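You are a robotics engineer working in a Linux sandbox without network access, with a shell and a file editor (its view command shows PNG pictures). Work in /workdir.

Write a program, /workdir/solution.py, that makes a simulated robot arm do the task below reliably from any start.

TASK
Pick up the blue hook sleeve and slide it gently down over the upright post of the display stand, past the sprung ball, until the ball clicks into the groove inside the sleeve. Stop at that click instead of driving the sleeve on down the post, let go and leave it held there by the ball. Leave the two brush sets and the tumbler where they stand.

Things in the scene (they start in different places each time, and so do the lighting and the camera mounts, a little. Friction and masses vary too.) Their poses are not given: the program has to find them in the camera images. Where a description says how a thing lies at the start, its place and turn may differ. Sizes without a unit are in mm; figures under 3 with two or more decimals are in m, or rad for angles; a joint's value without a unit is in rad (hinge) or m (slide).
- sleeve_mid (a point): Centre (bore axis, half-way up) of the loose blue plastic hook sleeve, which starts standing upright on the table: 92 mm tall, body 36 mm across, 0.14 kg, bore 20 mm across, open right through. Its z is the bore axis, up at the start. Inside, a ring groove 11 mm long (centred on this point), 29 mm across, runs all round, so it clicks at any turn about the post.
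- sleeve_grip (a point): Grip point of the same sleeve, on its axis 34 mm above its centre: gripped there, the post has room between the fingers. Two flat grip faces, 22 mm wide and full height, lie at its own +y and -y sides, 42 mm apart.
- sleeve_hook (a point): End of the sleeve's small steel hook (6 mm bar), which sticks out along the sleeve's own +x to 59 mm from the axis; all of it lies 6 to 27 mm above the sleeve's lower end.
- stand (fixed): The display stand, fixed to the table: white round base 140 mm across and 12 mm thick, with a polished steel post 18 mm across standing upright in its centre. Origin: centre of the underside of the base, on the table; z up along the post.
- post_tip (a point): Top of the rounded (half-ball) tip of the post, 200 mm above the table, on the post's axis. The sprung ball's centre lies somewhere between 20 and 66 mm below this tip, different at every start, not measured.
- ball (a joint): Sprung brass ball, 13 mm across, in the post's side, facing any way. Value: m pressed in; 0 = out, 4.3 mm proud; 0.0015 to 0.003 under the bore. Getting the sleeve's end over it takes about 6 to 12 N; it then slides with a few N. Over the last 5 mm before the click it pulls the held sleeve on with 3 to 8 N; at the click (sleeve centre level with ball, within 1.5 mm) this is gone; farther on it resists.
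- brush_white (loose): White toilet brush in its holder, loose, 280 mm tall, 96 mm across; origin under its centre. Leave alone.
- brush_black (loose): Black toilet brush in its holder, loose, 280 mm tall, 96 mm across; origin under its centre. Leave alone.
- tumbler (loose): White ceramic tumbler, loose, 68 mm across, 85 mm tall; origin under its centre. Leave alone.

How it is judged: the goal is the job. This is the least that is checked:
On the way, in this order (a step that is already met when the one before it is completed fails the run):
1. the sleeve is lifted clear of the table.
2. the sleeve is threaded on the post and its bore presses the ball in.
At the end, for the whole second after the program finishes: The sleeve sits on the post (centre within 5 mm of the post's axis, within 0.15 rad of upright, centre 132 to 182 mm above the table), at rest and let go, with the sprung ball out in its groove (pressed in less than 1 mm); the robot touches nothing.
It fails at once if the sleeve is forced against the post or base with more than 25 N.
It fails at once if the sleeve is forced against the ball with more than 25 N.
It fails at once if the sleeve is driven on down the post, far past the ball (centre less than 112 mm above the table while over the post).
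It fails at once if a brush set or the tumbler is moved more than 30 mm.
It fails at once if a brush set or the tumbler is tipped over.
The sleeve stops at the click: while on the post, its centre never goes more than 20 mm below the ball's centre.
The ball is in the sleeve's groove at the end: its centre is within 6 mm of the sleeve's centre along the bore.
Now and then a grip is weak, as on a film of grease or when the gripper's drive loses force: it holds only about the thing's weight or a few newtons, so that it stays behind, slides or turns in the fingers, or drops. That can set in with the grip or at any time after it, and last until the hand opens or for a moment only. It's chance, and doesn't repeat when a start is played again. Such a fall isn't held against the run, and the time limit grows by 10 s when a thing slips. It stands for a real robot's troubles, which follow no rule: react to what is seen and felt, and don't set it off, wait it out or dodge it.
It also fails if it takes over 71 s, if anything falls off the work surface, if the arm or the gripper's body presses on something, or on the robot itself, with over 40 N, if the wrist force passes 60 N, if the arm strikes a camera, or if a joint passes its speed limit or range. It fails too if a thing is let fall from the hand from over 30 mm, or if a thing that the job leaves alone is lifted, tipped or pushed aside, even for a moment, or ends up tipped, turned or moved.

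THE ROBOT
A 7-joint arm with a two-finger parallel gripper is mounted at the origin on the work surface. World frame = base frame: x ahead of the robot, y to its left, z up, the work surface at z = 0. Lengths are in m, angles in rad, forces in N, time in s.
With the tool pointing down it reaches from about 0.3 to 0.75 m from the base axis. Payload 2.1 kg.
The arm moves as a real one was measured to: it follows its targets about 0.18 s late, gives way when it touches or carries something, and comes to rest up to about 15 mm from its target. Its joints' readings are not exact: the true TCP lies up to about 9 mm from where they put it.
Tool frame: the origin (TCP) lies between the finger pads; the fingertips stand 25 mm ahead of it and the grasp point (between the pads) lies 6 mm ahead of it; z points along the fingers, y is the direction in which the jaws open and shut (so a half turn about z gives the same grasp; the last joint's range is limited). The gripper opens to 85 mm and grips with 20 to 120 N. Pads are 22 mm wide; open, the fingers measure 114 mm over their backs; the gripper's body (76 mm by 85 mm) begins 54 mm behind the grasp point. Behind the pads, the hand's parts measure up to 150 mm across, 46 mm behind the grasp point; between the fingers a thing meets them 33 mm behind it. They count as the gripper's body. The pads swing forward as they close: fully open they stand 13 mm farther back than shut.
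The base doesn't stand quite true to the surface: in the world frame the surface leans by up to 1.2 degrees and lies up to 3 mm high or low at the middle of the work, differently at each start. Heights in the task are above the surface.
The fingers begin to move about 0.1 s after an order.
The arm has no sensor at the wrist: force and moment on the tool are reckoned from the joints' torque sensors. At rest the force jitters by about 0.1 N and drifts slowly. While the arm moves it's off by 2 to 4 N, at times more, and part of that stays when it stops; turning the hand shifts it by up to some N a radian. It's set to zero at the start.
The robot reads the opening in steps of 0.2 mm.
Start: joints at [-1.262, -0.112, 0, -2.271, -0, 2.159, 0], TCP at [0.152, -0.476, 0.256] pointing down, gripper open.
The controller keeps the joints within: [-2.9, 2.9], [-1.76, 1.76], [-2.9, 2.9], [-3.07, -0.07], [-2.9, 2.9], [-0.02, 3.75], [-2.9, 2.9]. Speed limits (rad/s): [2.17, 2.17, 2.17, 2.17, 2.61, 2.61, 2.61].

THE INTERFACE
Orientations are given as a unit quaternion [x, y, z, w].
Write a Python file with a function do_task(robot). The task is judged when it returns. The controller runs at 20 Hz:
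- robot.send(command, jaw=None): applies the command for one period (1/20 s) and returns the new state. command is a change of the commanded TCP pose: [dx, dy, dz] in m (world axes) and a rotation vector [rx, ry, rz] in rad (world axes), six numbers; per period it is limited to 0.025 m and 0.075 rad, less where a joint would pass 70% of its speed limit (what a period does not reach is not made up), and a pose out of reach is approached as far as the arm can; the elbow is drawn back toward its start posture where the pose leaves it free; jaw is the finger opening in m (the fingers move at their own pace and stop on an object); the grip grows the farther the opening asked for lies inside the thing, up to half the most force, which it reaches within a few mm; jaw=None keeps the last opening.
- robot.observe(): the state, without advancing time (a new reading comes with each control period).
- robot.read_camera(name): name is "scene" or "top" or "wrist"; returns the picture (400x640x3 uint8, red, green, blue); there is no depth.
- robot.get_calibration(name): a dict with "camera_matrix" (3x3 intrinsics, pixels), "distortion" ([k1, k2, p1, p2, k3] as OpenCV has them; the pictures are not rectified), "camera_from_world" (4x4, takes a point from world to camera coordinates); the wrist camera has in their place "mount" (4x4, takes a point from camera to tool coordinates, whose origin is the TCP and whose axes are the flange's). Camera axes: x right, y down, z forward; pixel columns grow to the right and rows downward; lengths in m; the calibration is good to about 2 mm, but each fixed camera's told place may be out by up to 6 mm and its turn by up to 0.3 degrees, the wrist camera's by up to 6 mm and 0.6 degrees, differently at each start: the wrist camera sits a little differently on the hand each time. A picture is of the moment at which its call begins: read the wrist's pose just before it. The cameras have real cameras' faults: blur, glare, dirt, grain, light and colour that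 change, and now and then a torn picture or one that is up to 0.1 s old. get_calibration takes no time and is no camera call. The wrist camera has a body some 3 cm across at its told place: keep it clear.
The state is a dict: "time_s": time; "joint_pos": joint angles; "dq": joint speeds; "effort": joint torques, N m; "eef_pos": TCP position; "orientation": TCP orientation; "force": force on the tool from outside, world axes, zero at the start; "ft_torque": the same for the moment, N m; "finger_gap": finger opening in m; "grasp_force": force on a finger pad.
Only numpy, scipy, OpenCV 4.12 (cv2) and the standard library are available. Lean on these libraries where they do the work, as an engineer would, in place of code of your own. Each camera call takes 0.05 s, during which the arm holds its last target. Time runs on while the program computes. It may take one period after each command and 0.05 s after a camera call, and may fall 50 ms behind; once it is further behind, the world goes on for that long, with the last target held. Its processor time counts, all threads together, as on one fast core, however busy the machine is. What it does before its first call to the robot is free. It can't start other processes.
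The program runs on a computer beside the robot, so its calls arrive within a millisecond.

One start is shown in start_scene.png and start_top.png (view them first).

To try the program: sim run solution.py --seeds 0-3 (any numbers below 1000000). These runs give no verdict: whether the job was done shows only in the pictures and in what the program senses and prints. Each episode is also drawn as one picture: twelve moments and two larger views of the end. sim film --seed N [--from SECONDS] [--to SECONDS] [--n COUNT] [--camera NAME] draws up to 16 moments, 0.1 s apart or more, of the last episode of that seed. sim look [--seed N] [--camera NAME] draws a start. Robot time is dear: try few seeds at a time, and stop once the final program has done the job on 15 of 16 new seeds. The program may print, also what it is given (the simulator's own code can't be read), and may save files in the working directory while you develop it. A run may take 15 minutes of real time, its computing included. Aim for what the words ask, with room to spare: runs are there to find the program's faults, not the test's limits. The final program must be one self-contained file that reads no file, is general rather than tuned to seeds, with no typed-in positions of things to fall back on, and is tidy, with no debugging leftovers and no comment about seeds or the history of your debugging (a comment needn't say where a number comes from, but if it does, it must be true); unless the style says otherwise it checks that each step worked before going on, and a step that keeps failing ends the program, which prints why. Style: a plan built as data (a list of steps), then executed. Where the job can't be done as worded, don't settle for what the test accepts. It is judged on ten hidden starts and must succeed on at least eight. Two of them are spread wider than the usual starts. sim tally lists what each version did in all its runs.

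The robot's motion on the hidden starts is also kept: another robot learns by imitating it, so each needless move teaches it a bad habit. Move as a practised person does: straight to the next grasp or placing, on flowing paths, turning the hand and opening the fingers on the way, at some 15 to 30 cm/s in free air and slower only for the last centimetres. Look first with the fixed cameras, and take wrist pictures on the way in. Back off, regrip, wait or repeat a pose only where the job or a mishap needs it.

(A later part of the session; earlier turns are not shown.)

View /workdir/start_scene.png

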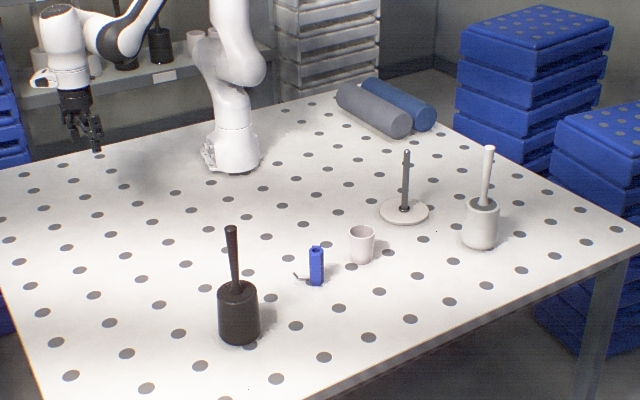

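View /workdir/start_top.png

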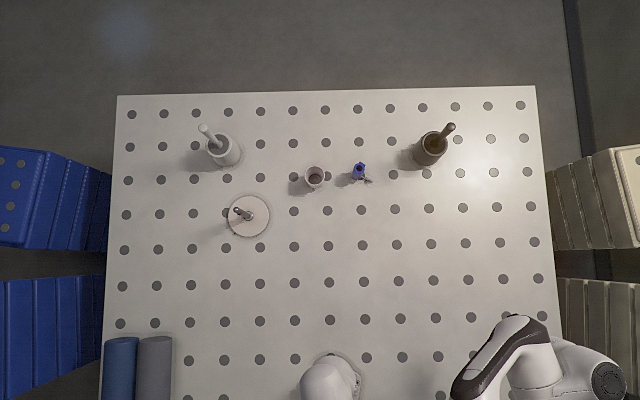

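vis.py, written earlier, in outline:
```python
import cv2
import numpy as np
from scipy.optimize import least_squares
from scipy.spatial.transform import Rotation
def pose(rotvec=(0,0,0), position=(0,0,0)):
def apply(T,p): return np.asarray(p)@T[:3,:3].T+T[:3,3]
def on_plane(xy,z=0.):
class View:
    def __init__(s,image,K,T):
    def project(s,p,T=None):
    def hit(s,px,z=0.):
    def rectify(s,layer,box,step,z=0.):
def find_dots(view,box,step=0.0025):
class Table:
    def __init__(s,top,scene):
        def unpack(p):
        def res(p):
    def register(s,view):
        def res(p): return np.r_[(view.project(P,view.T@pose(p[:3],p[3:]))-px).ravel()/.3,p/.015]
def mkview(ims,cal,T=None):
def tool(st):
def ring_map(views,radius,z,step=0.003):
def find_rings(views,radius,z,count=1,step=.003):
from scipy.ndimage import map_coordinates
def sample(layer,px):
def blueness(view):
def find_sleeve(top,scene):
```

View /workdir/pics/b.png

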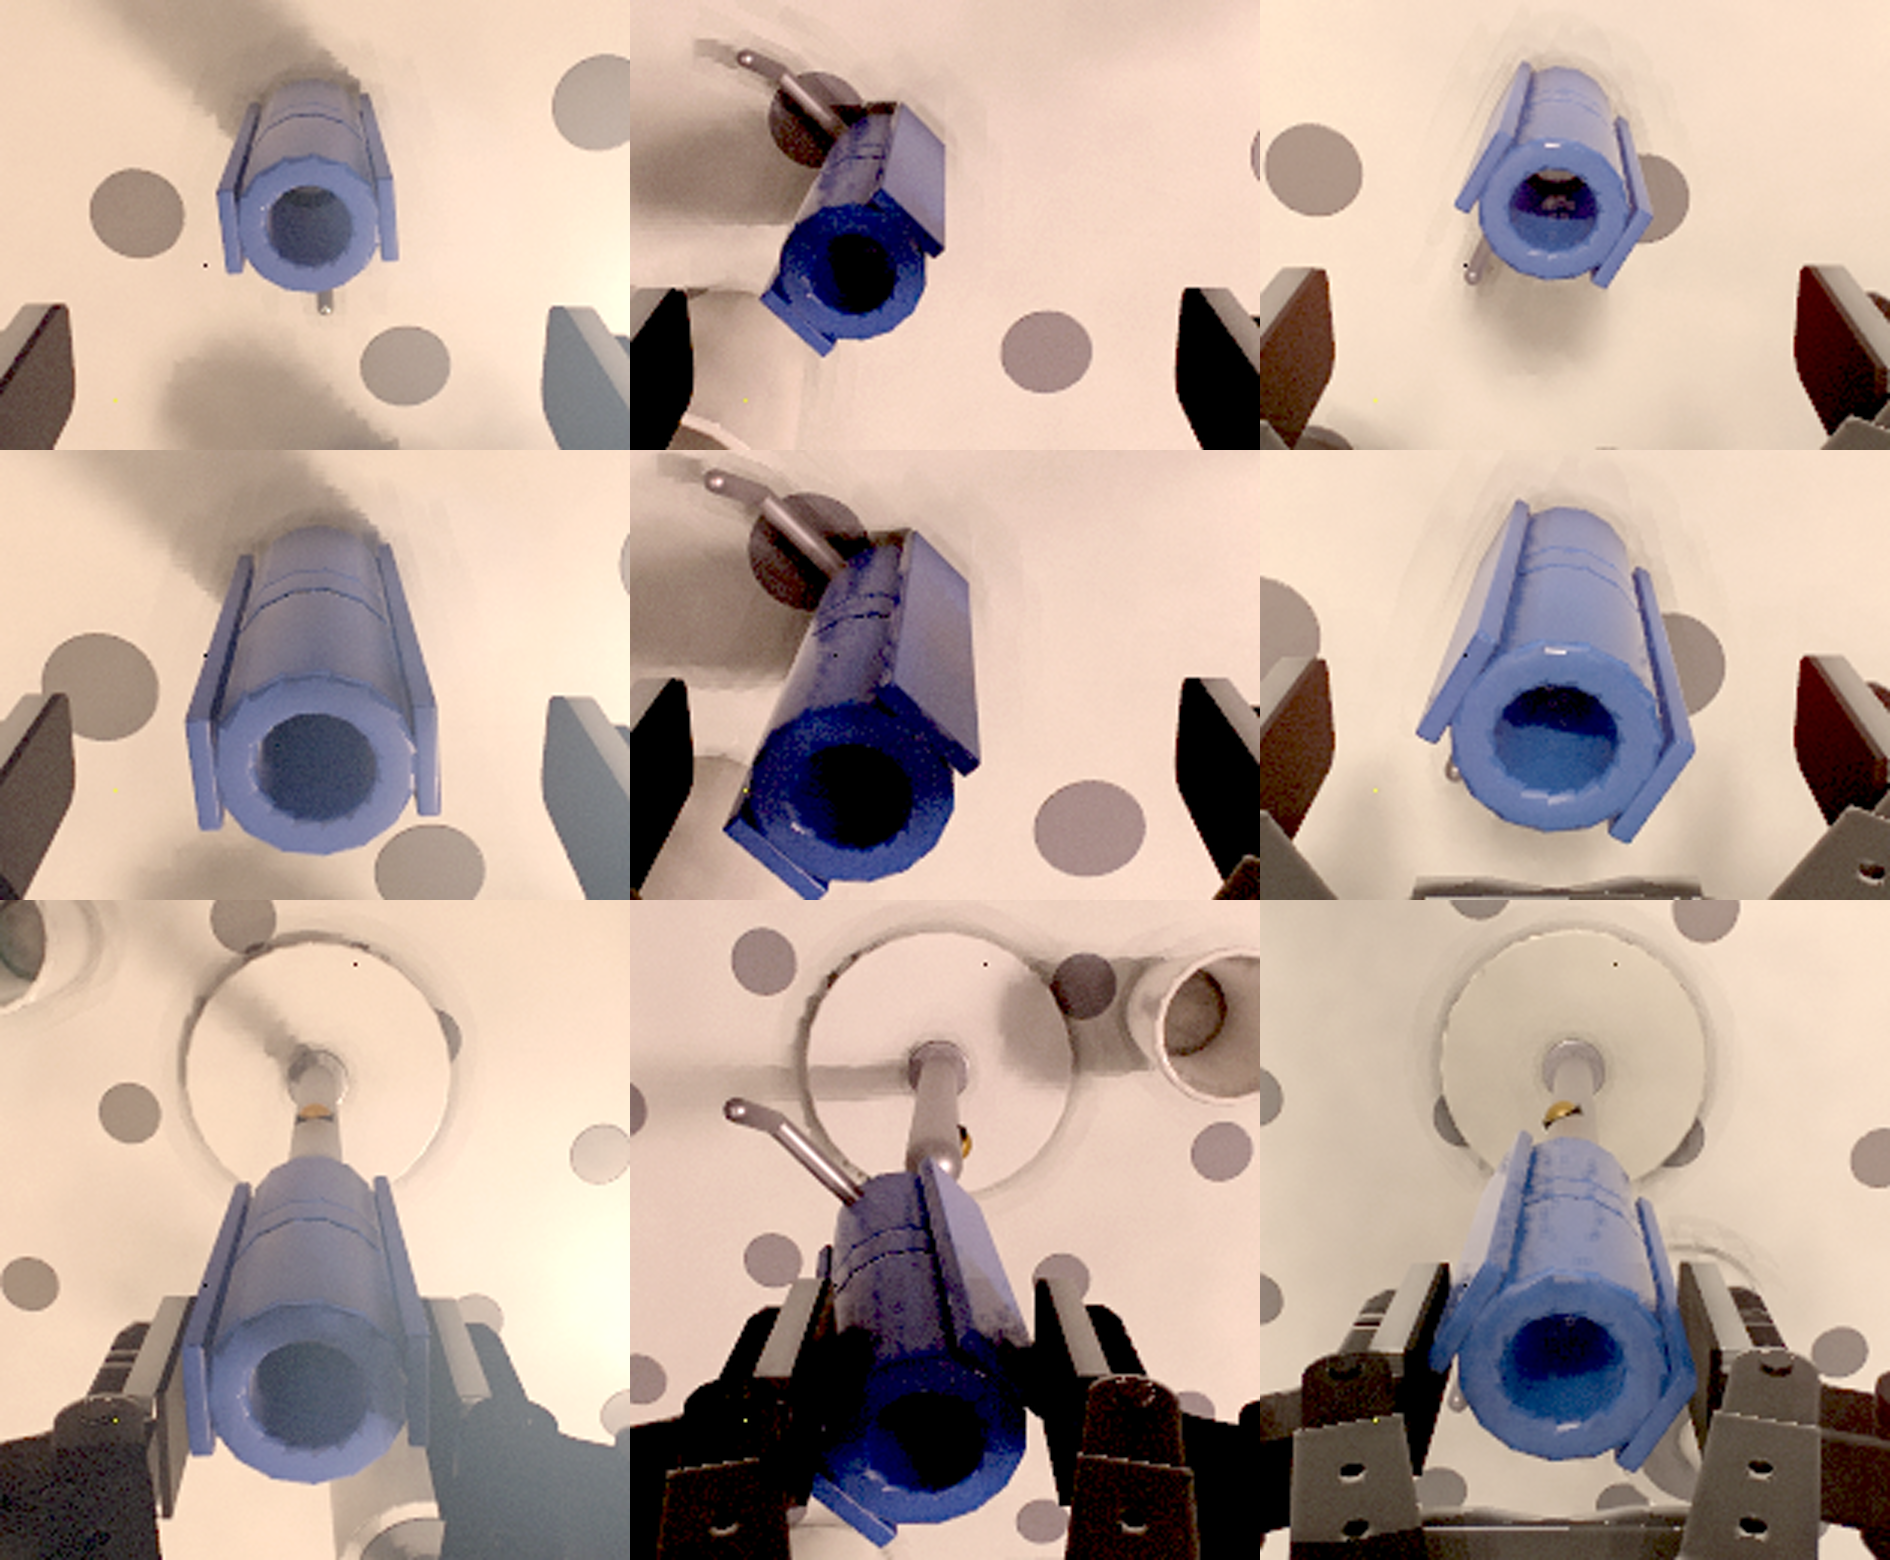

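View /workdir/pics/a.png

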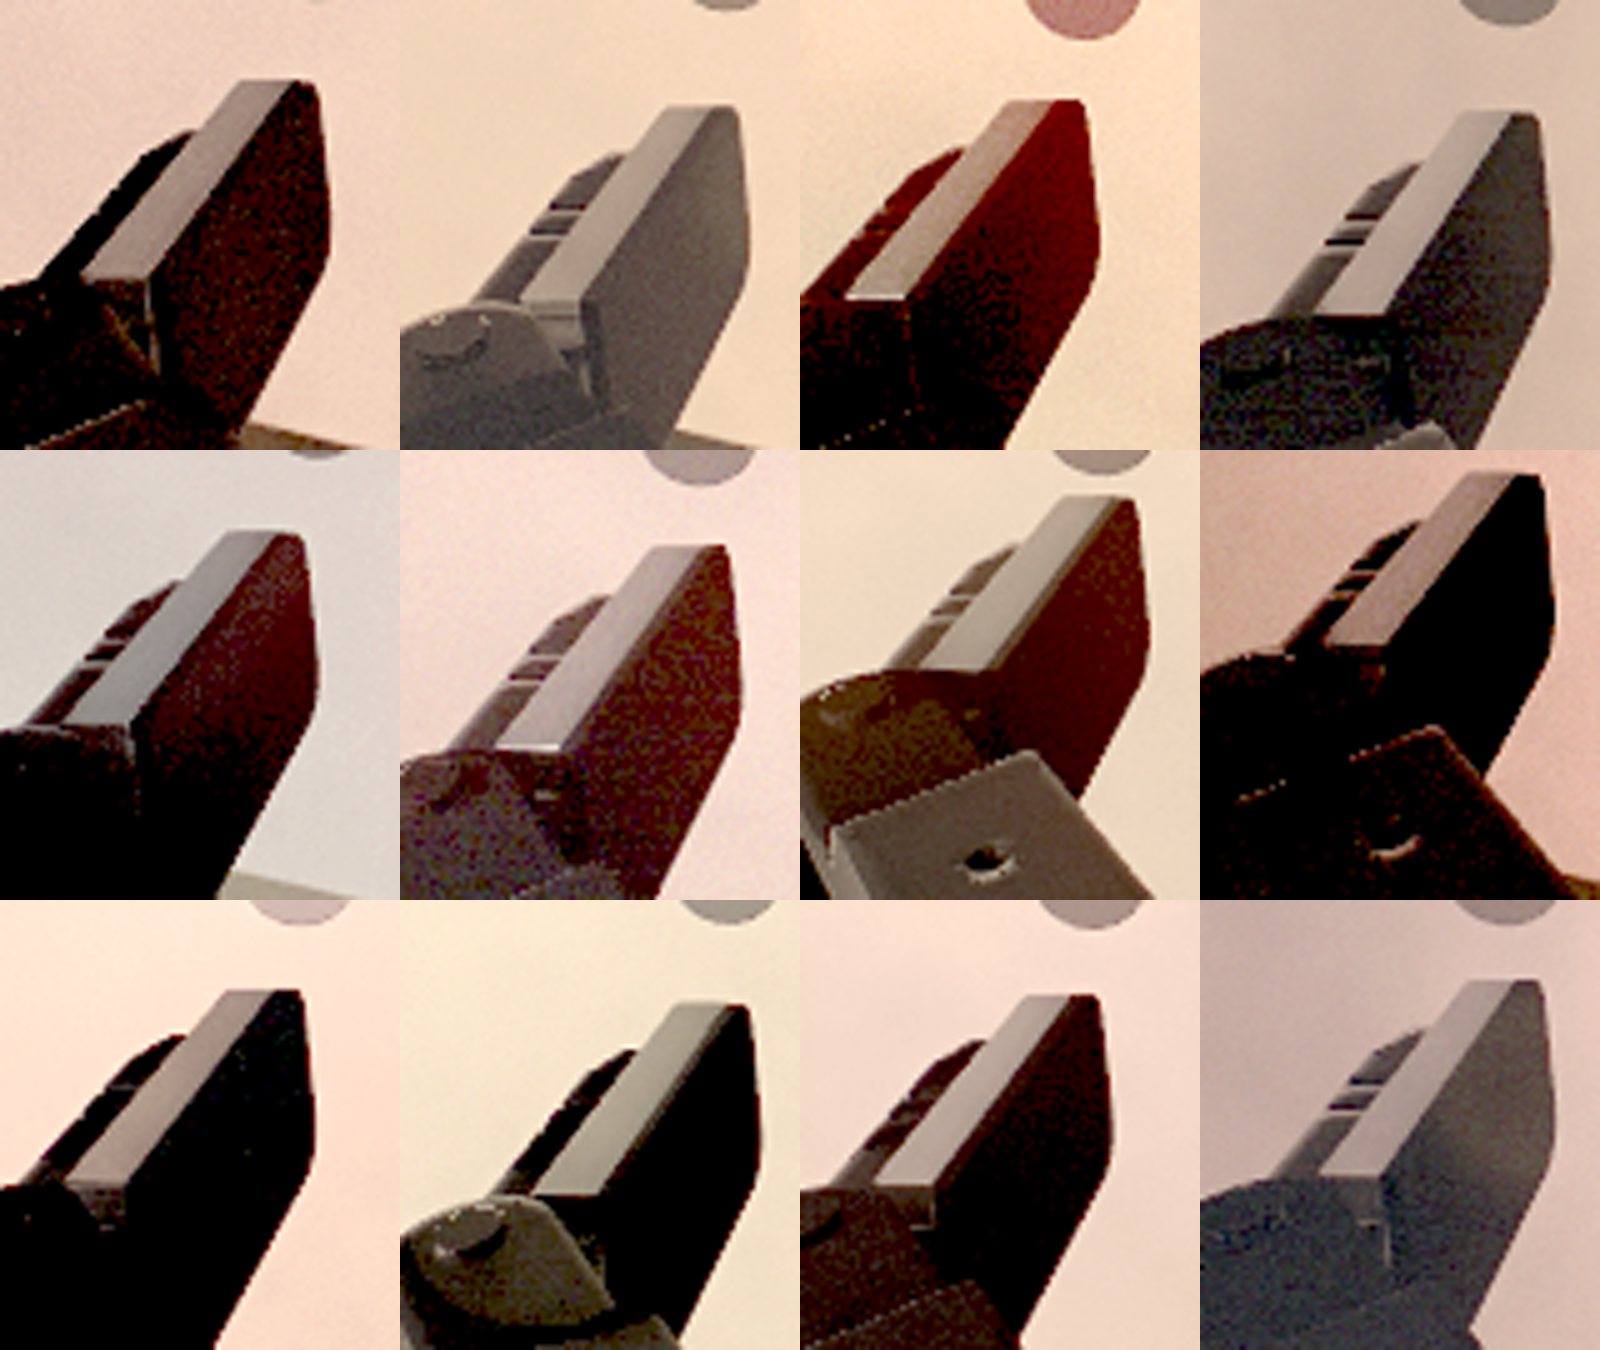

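```bash
cd /workdir; cat > vis2.py <<'E'
from vis import *
import itertools
def cylinder(radius,z0,z1,n=24):
    a=np.arange(n)*2*np.pi/n; c=radius*np.c_[np.cos(a),np.sin(a)]
    return np.vstack([on_plane(c,z0),on_plane(c,z1)])
def box(*spans): return np.array(list(itertools.product(*spans)),float)
H=.092
SLEEVE=[cylinder(.018,0,H),box((-.011,.011),(.018,.021),(0,H)),box((-.011,.011),(-.021,-.018),(0,H))]
BORE=cylinder(.010,H,H)[:24]

def outline(view,T,parts,spacing):
    hulls=[]
    for part in parts:
        px=view.project(apply(T,part))
        order=cv2.convexHull(px.astype('f4'),returnPoints=False).ravel()
        side=np.roll(px[order],-1,0)-px[order]; length=np.linalg.norm(side,axis=1)+1e-9
        hulls.append((part[order],px[order],side[:,::-1]*[1,-1]/length[:,None],length))
    points,normals=[],[]
    for k,(corners,_,normal,length) in enumerate(hulls):
        ends=np.cumsum(length); at=np.arange(spacing/2,ends[-1],spacing); i=np.searchsorted(ends,at)
        share=(1-(ends[i]-at)/length[i])[:,None]
        p=corners[i]*(1-share)+np.roll(corners,-1,0)[i]*share
        px=view.project(apply(T,p))+.5*normal[i]
        keep=np.ones(len(p),bool)
        for j,(_,q,m,_) in enumerate(hulls):
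            if j!=k: keep&=(px@m.T-(q*m).sum(1)).max(1)>0
        points.append(p[keep]);normals.append(normal[i][keep])
    return np.vstack(points),np.vstack(normals)

def profiles(view,px,normals,reach):
    """colour gradient outward along each normal"""
    at=np.arange(-reach-.5,reach+.51,.5)
    grid=(px[:,None]+normals[:,None]*at[None,:,None]).astype('f4')
    c=cv2.remap(view.tone,grid[...,0],grid[...,1],cv2.INTER_LINEAR,borderMode=cv2.BORDER_REPLICATE)
    return at[1:-1],c[:,2:]-c[:,:-2]

def tone(view):
    im=view.image
    small=cv2.resize(im,(80,50),interpolation=cv2.INTER_AREA).astype('u1')
    white=np.percentile(small[8:35,15:65].reshape(-1,3),60,axis=0)+1
    view.tone=cv2.GaussianBlur(np.sqrt(im/white.astype('f4')+.02),(0,0),.7)
    return view

def blue_edge(g): return np.maximum(g[...,0],0)*.6+np.maximum(g[...,0]-g[...,2],0)
def dark_edge(g): return np.maximum(g.mean(-1),0)
def bright_edge(g): return np.maximum(-g.mean(-1),0)
def any_edge(g): return np.abs(g.mean(-1))

def sleeve_edges(view,T):
    size=view.K[0,0]/np.linalg.norm(T[:3,3]-view.T[:3,3])
    sp=max(1.2,.003*size)
    out=[(*outline(view,T,SLEEVE,sp),blue_edge)]
    if apply(inv(T),view.T[:3,3])[2]>H+.03: out.append((*outline(view,T,[BORE],sp),dark_edge))
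    return out

def fit_edges(views,model,T,sigma,reaches,floor=.02):
    sigma=np.asarray(sigma,float); T0=T; total=np.zeros(6)
    for reach in reaches:
        rows,offs,wts=[],[],[]
        for view in views:
            for points,normals,contrast in model(view,T):
                P=apply(T,points); px=view.project(P)
                at,g=profiles(view,px,normals,reach); c=contrast(g)
                k=np.clip((c*np.exp(-.5*(at/reach)**2)).argmax(1),1,len(at)-2); i=np.arange(len(k))
                a,b,d=c[i,k-1],c[i,k],c[i,k+1]
                offs.append(at[k]+.25*np.clip((d-a)/np.maximum(2*b-a-d,1e-6),-1,1))
                wts.append(b*b/(b*b+floor**2)*((b>=a)&(b>=d)))
                rows.append(np.stack([((view.project(apply(T@pose(e[:3],e[3:]),points))-px)*normals).sum(1) for e in np.eye(6)*1e-5],1)/1e-5)
        J,r,w=np.vstack(rows)*sigma,np.concatenate(offs),np.concatenate(wts)
        x=np.zeros(6); prior=total/np.maximum(sigma,1e-9)
        for scale in np.geomspace(reach,max(.4,reach/6),5):
            ww=w/(1+((r-J@x)/scale)**2)**2
            x=np.linalg.solve(J.T@(J*ww[:,None])+np.eye(6),J.T@(ww*r)-prior)
        total+=x*sigma; T=T0@pose(total[:3],total[3:])
    return T,np.mean(w*(np.abs(r-J@x)<.8))

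def draw(view,model,T,c=None,half=60,z=4):
    P=np.vstack([view.project(apply(T,p)) for p,_,_ in model(view,T)])
    c=((P.min(0)+P.max(0))/2).astype(int) if c is None else np.array(c);o=np.clip(c-half,0,np.array([640,400])-2*half)
    im=(view.tone[o[1]:o[1]+2*half,o[0]:o[0]+2*half]*200).clip(0,255).astype('u1')[...,::-1]
    im=cv2.resize(im,None,fx=z,fy=z,interpolation=cv2.INTER_CUBIC)
    for p in P: cv2.circle(im,tuple(((p-o+.5)*z-.5).round().astype(int).tolist()),1,(0,0,255),-1)
    return im

def pad_edges(view,T,tip=.012,y=.04275):
    out=[]
    for s in(1,-1):
        p,n=outline(view,T,[box((-.011,.011),(s*y,s*(y+.0075)),(tip-.0375,tip))],1.5)
        keep=(p[:,2]>tip-np.where(p[:,0]>0,.025,.008))
        out.append((p[keep],n[keep],dark_edge))
    return out
E
cat > t7.py <<'E'
import pickle,glob,time
from vis2 import *
np.set_printoptions(precision=2,suppress=True,linewidth=200)
D=[pickle.load(open(f,'rb')) for f in sorted(glob.glob('data/s_*.pkl'))]
cr=[];R=[]
for d in D:
    v=tone(mkview(d['wrist'][:1],d['cal_wrist'],d['cal_wrist']['mount']))
    T,q=fit_edges([v],pad_edges,np.eye(4),[.005]*3+[.004]*3,(14,8,4,2,2),.05)
    R.append(np.r_[T[:3,3]*1e3,np.degrees(cv2.Rodrigues(T[:3,:3])[0].ravel()),q]);print(R[-1])
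    cr.append(np.hstack([draw(v,pad_edges,T,c,35,3) for c in((215,275),(405,275))]))
print(np.mean(R,0),np.std(R,0))
cv2.imwrite('pics/a.png',np.vstack([np.hstack(cr[i:i+4]) for i in range(0,16,4)]))
cr=[]
for d in D:
    top,sc=[tone(mkview(d[n],d['cal_'+n])) for n in('top','scene')]
    tb=Table(top,sc)
    xy,a,b=find_sleeve(top,sc);t=time.time()
    sig=[0,0,.5,.02,.02,0]
    T,q=fit_edges([top,sc],sleeve_edges,pose((0,0,0),(*xy,0)),[0,0,0,.02,.02,0],(6,3))
    F=[fit_edges([top,sc],sleeve_edges,pose((0,0,y),T[:3,3]),sig,(2,1.5,1.5),.06) for y in np.arange(6)*np.pi/6]
    T,q=max(F,key=lambda f:f[1]);yaw,s=hook_yaw([top,sc],T[:2,3])
    print((T[:2,3]-xy)*1e3,np.degrees(np.arctan2(T[1,0],T[0,0]))%180,np.degrees(yaw)%180,np.array([f[1] for f in F]),time.time()-t)
    cr+=[draw(v,sleeve_edges,T,None,25,5) for v in(top,sc)]
cv2.imwrite('pics/b.png',np.vstack([np.hstack(cr[i:i+8]) for i in range(0,32,8)]))
E
OMP_NUM_THREADS=1 python t7.py
```

View /workdir/pics/a.png

View /workdir/pics/b.png

```text
[ 0.05 -0.35 -4.91  0.16  0.03  0.22  0.59]
[ 3.53 -1.22 -1.19  0.11 -0.01  0.09  0.64]
[ 2.69  3.81 -2.87  0.14  0.01  0.22  0.53]
[ 2.27 -2.4  -3.91 -0.23 -0.01 -0.25  0.6 ]
[ 0.45  1.4  -3.59  0.2   0.03  0.29  0.59]
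[ 0.42 -2.04 -6.46  0.13  0.01  0.22  0.58]
[-0.88 -0.3   2.61  0.07  0.    0.12  0.46]
[-3.39 -1.85  0.55  0.03  0.    0.05  0.43]
[ 2.    1.45 -3.54 -0.16  0.02 -0.23  0.56]
[ 3.79 -2.09 -0.19  0.09 -0.01  0.08  0.64]
[3.85 3.57 0.52 0.15 0.01 0.23 0.55]
[-0.8  -2.86 -3.48 -0.04 -0.01 -0.04  0.58]
[-2.88  0.03 -5.63 -0.08 -0.01 -0.06  0.6 ]
[ 2.85 -1.58 -3.15  0.19  0.02  0.29  0.56]
[ 0.11  4.96 -5.77 -0.06  0.   -0.1   0.49]
[-0.73 -3.42 -4.54  0.04 -0.02  0.03  0.6 ]
[ 0.83 -0.18 -2.85  0.05  0.    0.07  0.56] [2.2  2.46 2.52 0.12 0.01 0.17 0.06]
[ -1.47 -19.54] 10.21855799104538 3.0 [0.44 0.39 0.25 0.32 0.36 0.38] 0.18641066551208496
[-0.4 -0.3] 42.0238491566851 33.0 [0.27 0.54 0.56 0.47 0.27 0.32] 0.1158297061920166
[-1.93  0.77] 18.613148878709694 3.0000000000000004 [0.56 0.56 0.36 0.48 0.47 0.48] 0.11519432067871094
[-4.74 -0.43] 157.27211531826657 162.0 [0.47 0.44 0.23 0.47 0.46 0.56] 0.10574221611022949
[-1.62 -5.35] 122.46774067193155 114.0 [0.41 0.38 0.19 0.47 0.59 0.52] 0.11541938781738281
[-8.24  2.66] 97.81502823049435 111.0 [0.3  0.32 0.29 0.46 0.46 0.41] 0.11373615264892578
[-2.61 -5.95] 104.9511731961966 159.0 [0.27 0.26 0.15 0.24 0.27 0.27] 0.1069951057434082
[ 3.17 -0.77] 147.08445415493415 132.0 [0.36 0.3  0.32 0.37 0.39 0.47] 0.10615801811218262
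[-6.61  6.78] 34.156665784101456 27.0 [0.28 0.5  0.3  0.32 0.24 0.33] 0.10224652290344238
[-4.47  0.89] 145.27298639500168 132.0 [0.41 0.32 0.23 0.4  0.41 0.46] 0.10704755783081055
[-2.2   2.59] 64.32614065842724 66.0 [0.26 0.29 0.48 0.46 0.32 0.28] 0.10528421401977539
[-2.75 -1.38] 136.90665506579208 141.0 [0.33 0.32 0.26 0.44 0.34 0.44] 0.1081700325012207
[-2.88  3.18] 34.18861093876754 39.0 [0.28 0.49 0.42 0.43 0.28 0.29] 0.10635757446289062
[-1.32 -5.49] 134.3265788842796 126.0 [0.41 0.43 0.29 0.45 0.55 0.5 ] 0.11156702041625977
[-9.98  4.61] 80.45714613495352 84.0 [0.29 0.53 0.51 0.55 0.3  0.31] 0.10317802429199219
[-1.92 -0.44] 131.04043192862676 162.0 [0.44 0.4  0.21 0.36 0.48 0.48] 0.10437631607055664
```

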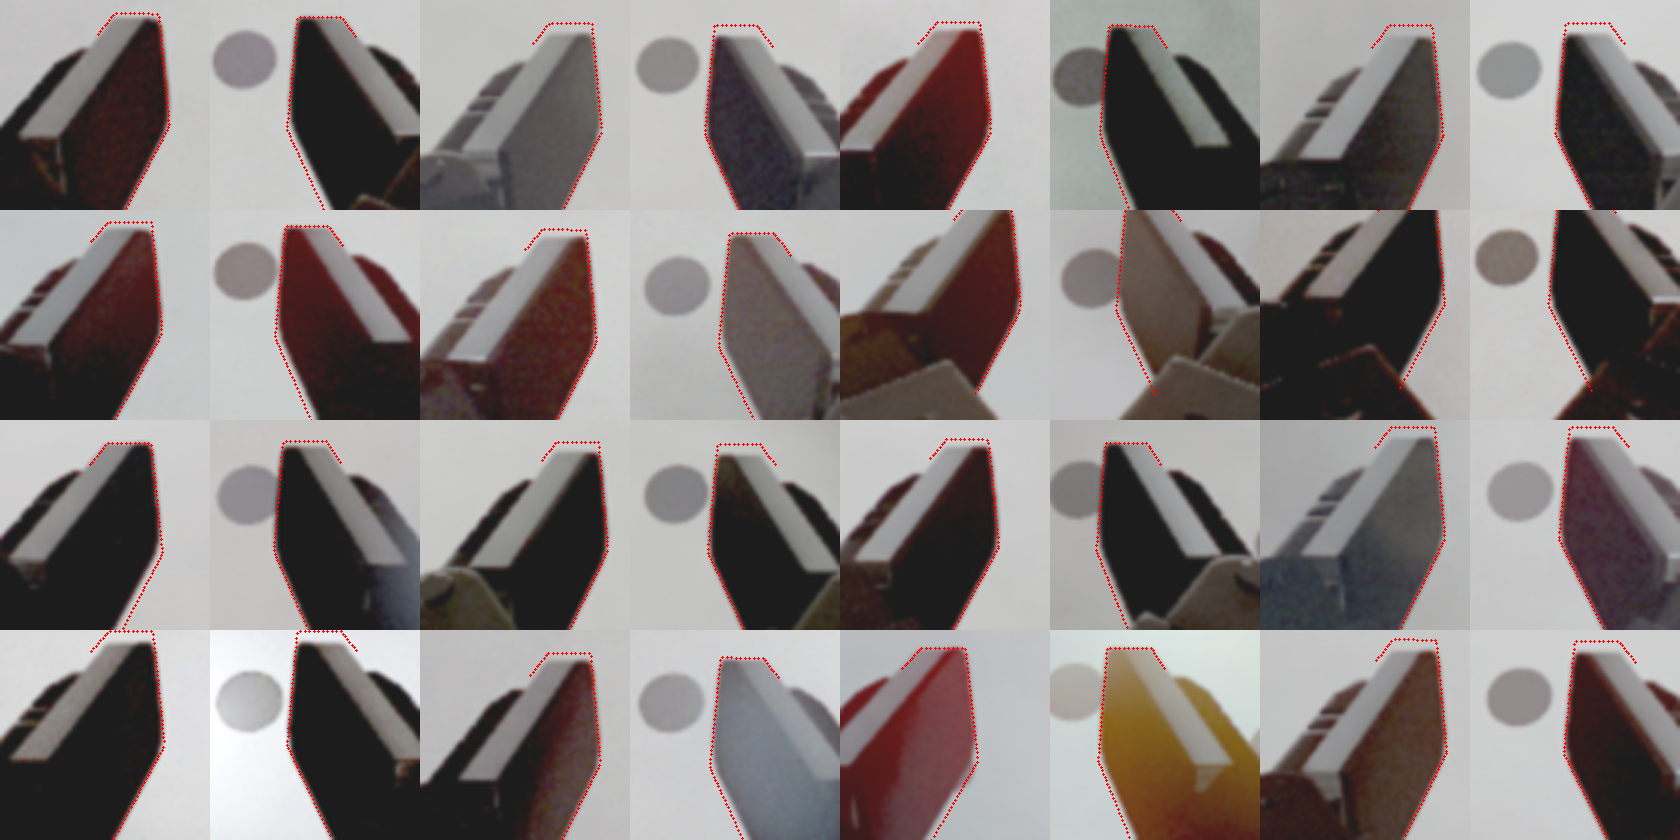

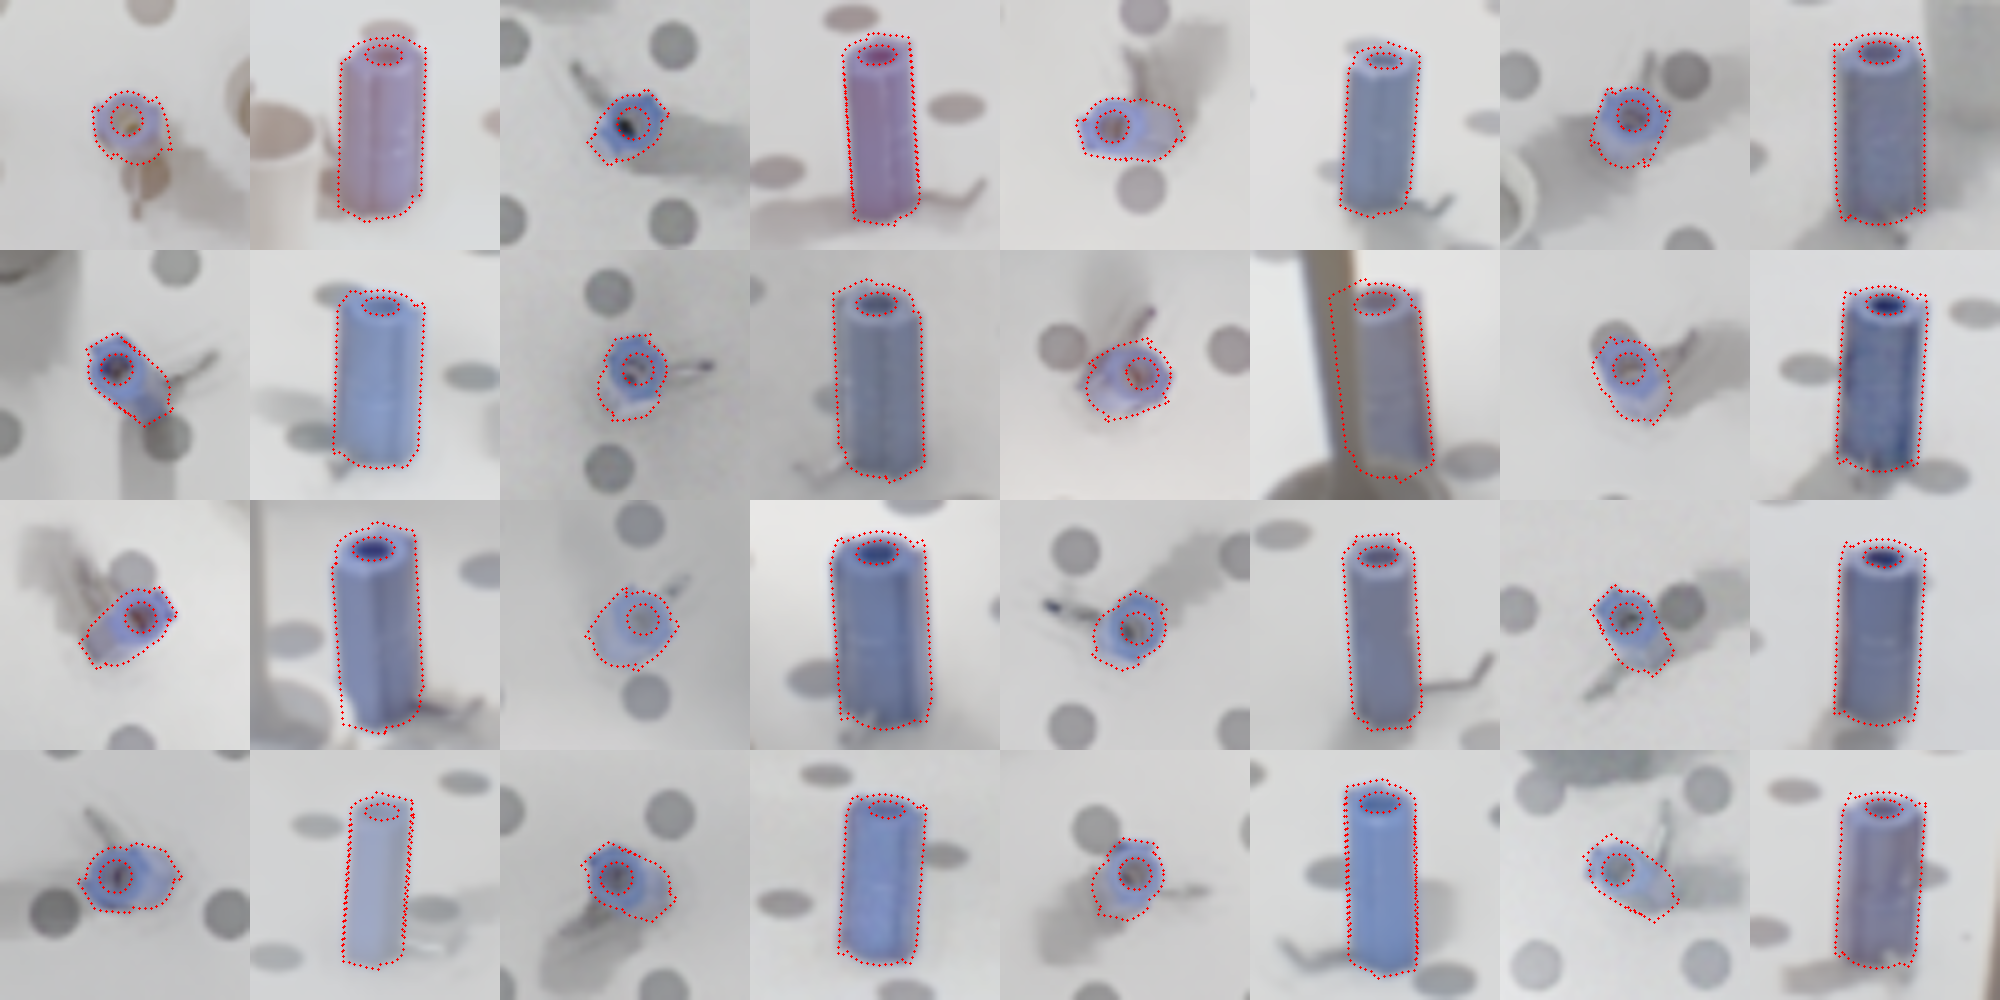

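```bash
cd /workdir; cat > t8.py <<'E'
import pickle,glob,time
from vis2 import *
np.set_printoptions(precision=2,suppress=True,linewidth=200)
D=[pickle.load(open(f,'rb')) for f in sorted(glob.glob('data/s_*.pkl'))]
for pw in (.5,1):
  V=[tone(mkview(d['wrist'][:1],d['cal_wrist'],d['cal_wrist']['mount'])) for d in D]
  if pw==1:
    for v in V: v.tone=cv2.GaussianBlur(v.image/np.percentile(v.image[64:280,120:520].reshape(-1,3),60,axis=0).astype('f4'),(0,0),.7)
  for w,y,th in [(w,y,th) for w in(.009,.0095,.010,.0105,.011) for y in (.04275,) for th in (.0065,.0075)]:
    def pe(view,T,tip=.012):
        out=[]
        for s in(1,-1):
            p,n=outline(view,T,[box((-w,w),(s*y,s*(y+th)),(tip-.0375,tip))],1.5)
            keep=(p[:,2]>tip-np.where(p[:,0]>0,.02,.008))
            out.append((p[keep],n[keep],dark_edge))
        return out
    R=[]
    for v in V:
        T,q=fit_edges([v],pe,np.eye(4),[.005]*3+[.004]*3,(14,8,4,2,2),.05)
        R.append(np.r_[T[:3,3]*1e3,np.degrees(cv2.Rodrigues(T[:3,:3])[0].ravel()),q])
    print(pw,w,y,th,np.mean(R,0),np.std(R,0))
E
OMP_NUM_THREADS=1 python t8.py
```

```text
0.5 0.009 0.04275 0.0065 [ 1.73 -0.29 -2.69 -0.08 -0.   -0.1   0.58] [2.17 2.44 2.49 0.07 0.01 0.09 0.05]
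0.5 0.009 0.04275 0.0075 [ 0.52 -0.22 -2.75 -0.   -0.   -0.01  0.58] [2.33 2.49 2.51 0.08 0.01 0.11 0.03]
0.5 0.0095 0.04275 0.0065 [ 1.1  -0.23 -2.6  -0.02 -0.01 -0.04  0.64] [2.29 2.45 2.5  0.04 0.01 0.05 0.05]
0.5 0.0095 0.04275 0.0075 [ 0.74 -0.21 -2.65 -0.01 -0.01 -0.05  0.67] [2.38 2.47 2.49 0.05 0.01 0.09 0.04]
0.5 0.01 0.04275 0.0065 [ 1.02 -0.27 -2.8  -0.06  0.   -0.08  0.75] [2.37 2.45 2.5  0.1  0.01 0.14 0.03]
0.5 0.01 0.04275 0.0075 [ 0.97 -0.27 -2.85 -0.05 -0.01 -0.08  0.83] [2.36 2.45 2.5  0.09 0.01 0.14 0.04]
0.5 0.0105 0.04275 0.0065 [ 0.49 -0.29 -2.89 -0.04 -0.01 -0.05  0.66] [2.34 2.44 2.49 0.08 0.01 0.09 0.03]
0.5 0.0105 0.04275 0.0075 [ 1.01 -0.24 -3.02  0.    0.02  0.    0.71] [2.42 2.46 2.49 0.04 0.01 0.07 0.05]
0.5 0.011 0.04275 0.0065 [ 0.05 -0.27 -2.77 -0.05  0.   -0.07  0.65] [2.35 2.44 2.49 0.09 0.   0.11 0.03]
0.5 0.011 0.04275 0.0075 [ 1.74 -0.21 -2.91  0.02  0.01  0.02  0.54] [2.41 2.45 2.5  0.07 0.   0.12 0.03]
1 0.009 0.04275 0.0065 [ 0.89 -0.22 -2.51 -0.   -0.   -0.01  0.53] [2.23 2.48 2.5  0.08 0.01 0.12 0.06]
1 0.009 0.04275 0.0075 [ 0.04 -0.23 -2.63 -0.03 -0.   -0.07  0.58] [2.37 2.45 2.51 0.06 0.   0.12 0.03]
1 0.0095 0.04275 0.0065 [ 1.08 -0.21 -2.44 -0.   -0.01 -0.03  0.63] [2.33 2.47 2.49 0.03 0.01 0.05 0.04]
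1 0.0095 0.04275 0.0075 [ 0.74 -0.21 -2.52 -0.02 -0.01 -0.06  0.67] [2.36 2.47 2.52 0.04 0.   0.09 0.04]
1 0.01 0.04275 0.0065 [ 1.1  -0.26 -2.6  -0.06 -0.   -0.08  0.76] [2.37 2.45 2.49 0.1  0.01 0.15 0.02]
1 0.01 0.04275 0.0075 [ 1.05 -0.26 -2.67 -0.05 -0.01 -0.08  0.85] [2.38 2.45 2.5  0.1  0.01 0.15 0.03]
1 0.0105 0.04275 0.0065 [ 0.64 -0.3  -2.81 -0.03 -0.   -0.03  0.65] [2.36 2.43 2.42 0.07 0.01 0.08 0.03]
1 0.0105 0.04275 0.0075 [ 1.08 -0.26 -2.97 -0.01  0.02 -0.02  0.78] [2.4  2.44 2.54 0.04 0.01 0.05 0.06]
1 0.011 0.04275 0.0065 [ 0.16 -0.27 -2.63 -0.05  0.   -0.06  0.66] [2.35 2.44 2.48 0.09 0.01 0.11 0.04]
1 0.011 0.04275 0.0075 [ 1.78 -0.22 -2.8   0.    0.01  0.    0.54] [2.4  2.43 2.49 0.05 0.   0.1  0.04]
```

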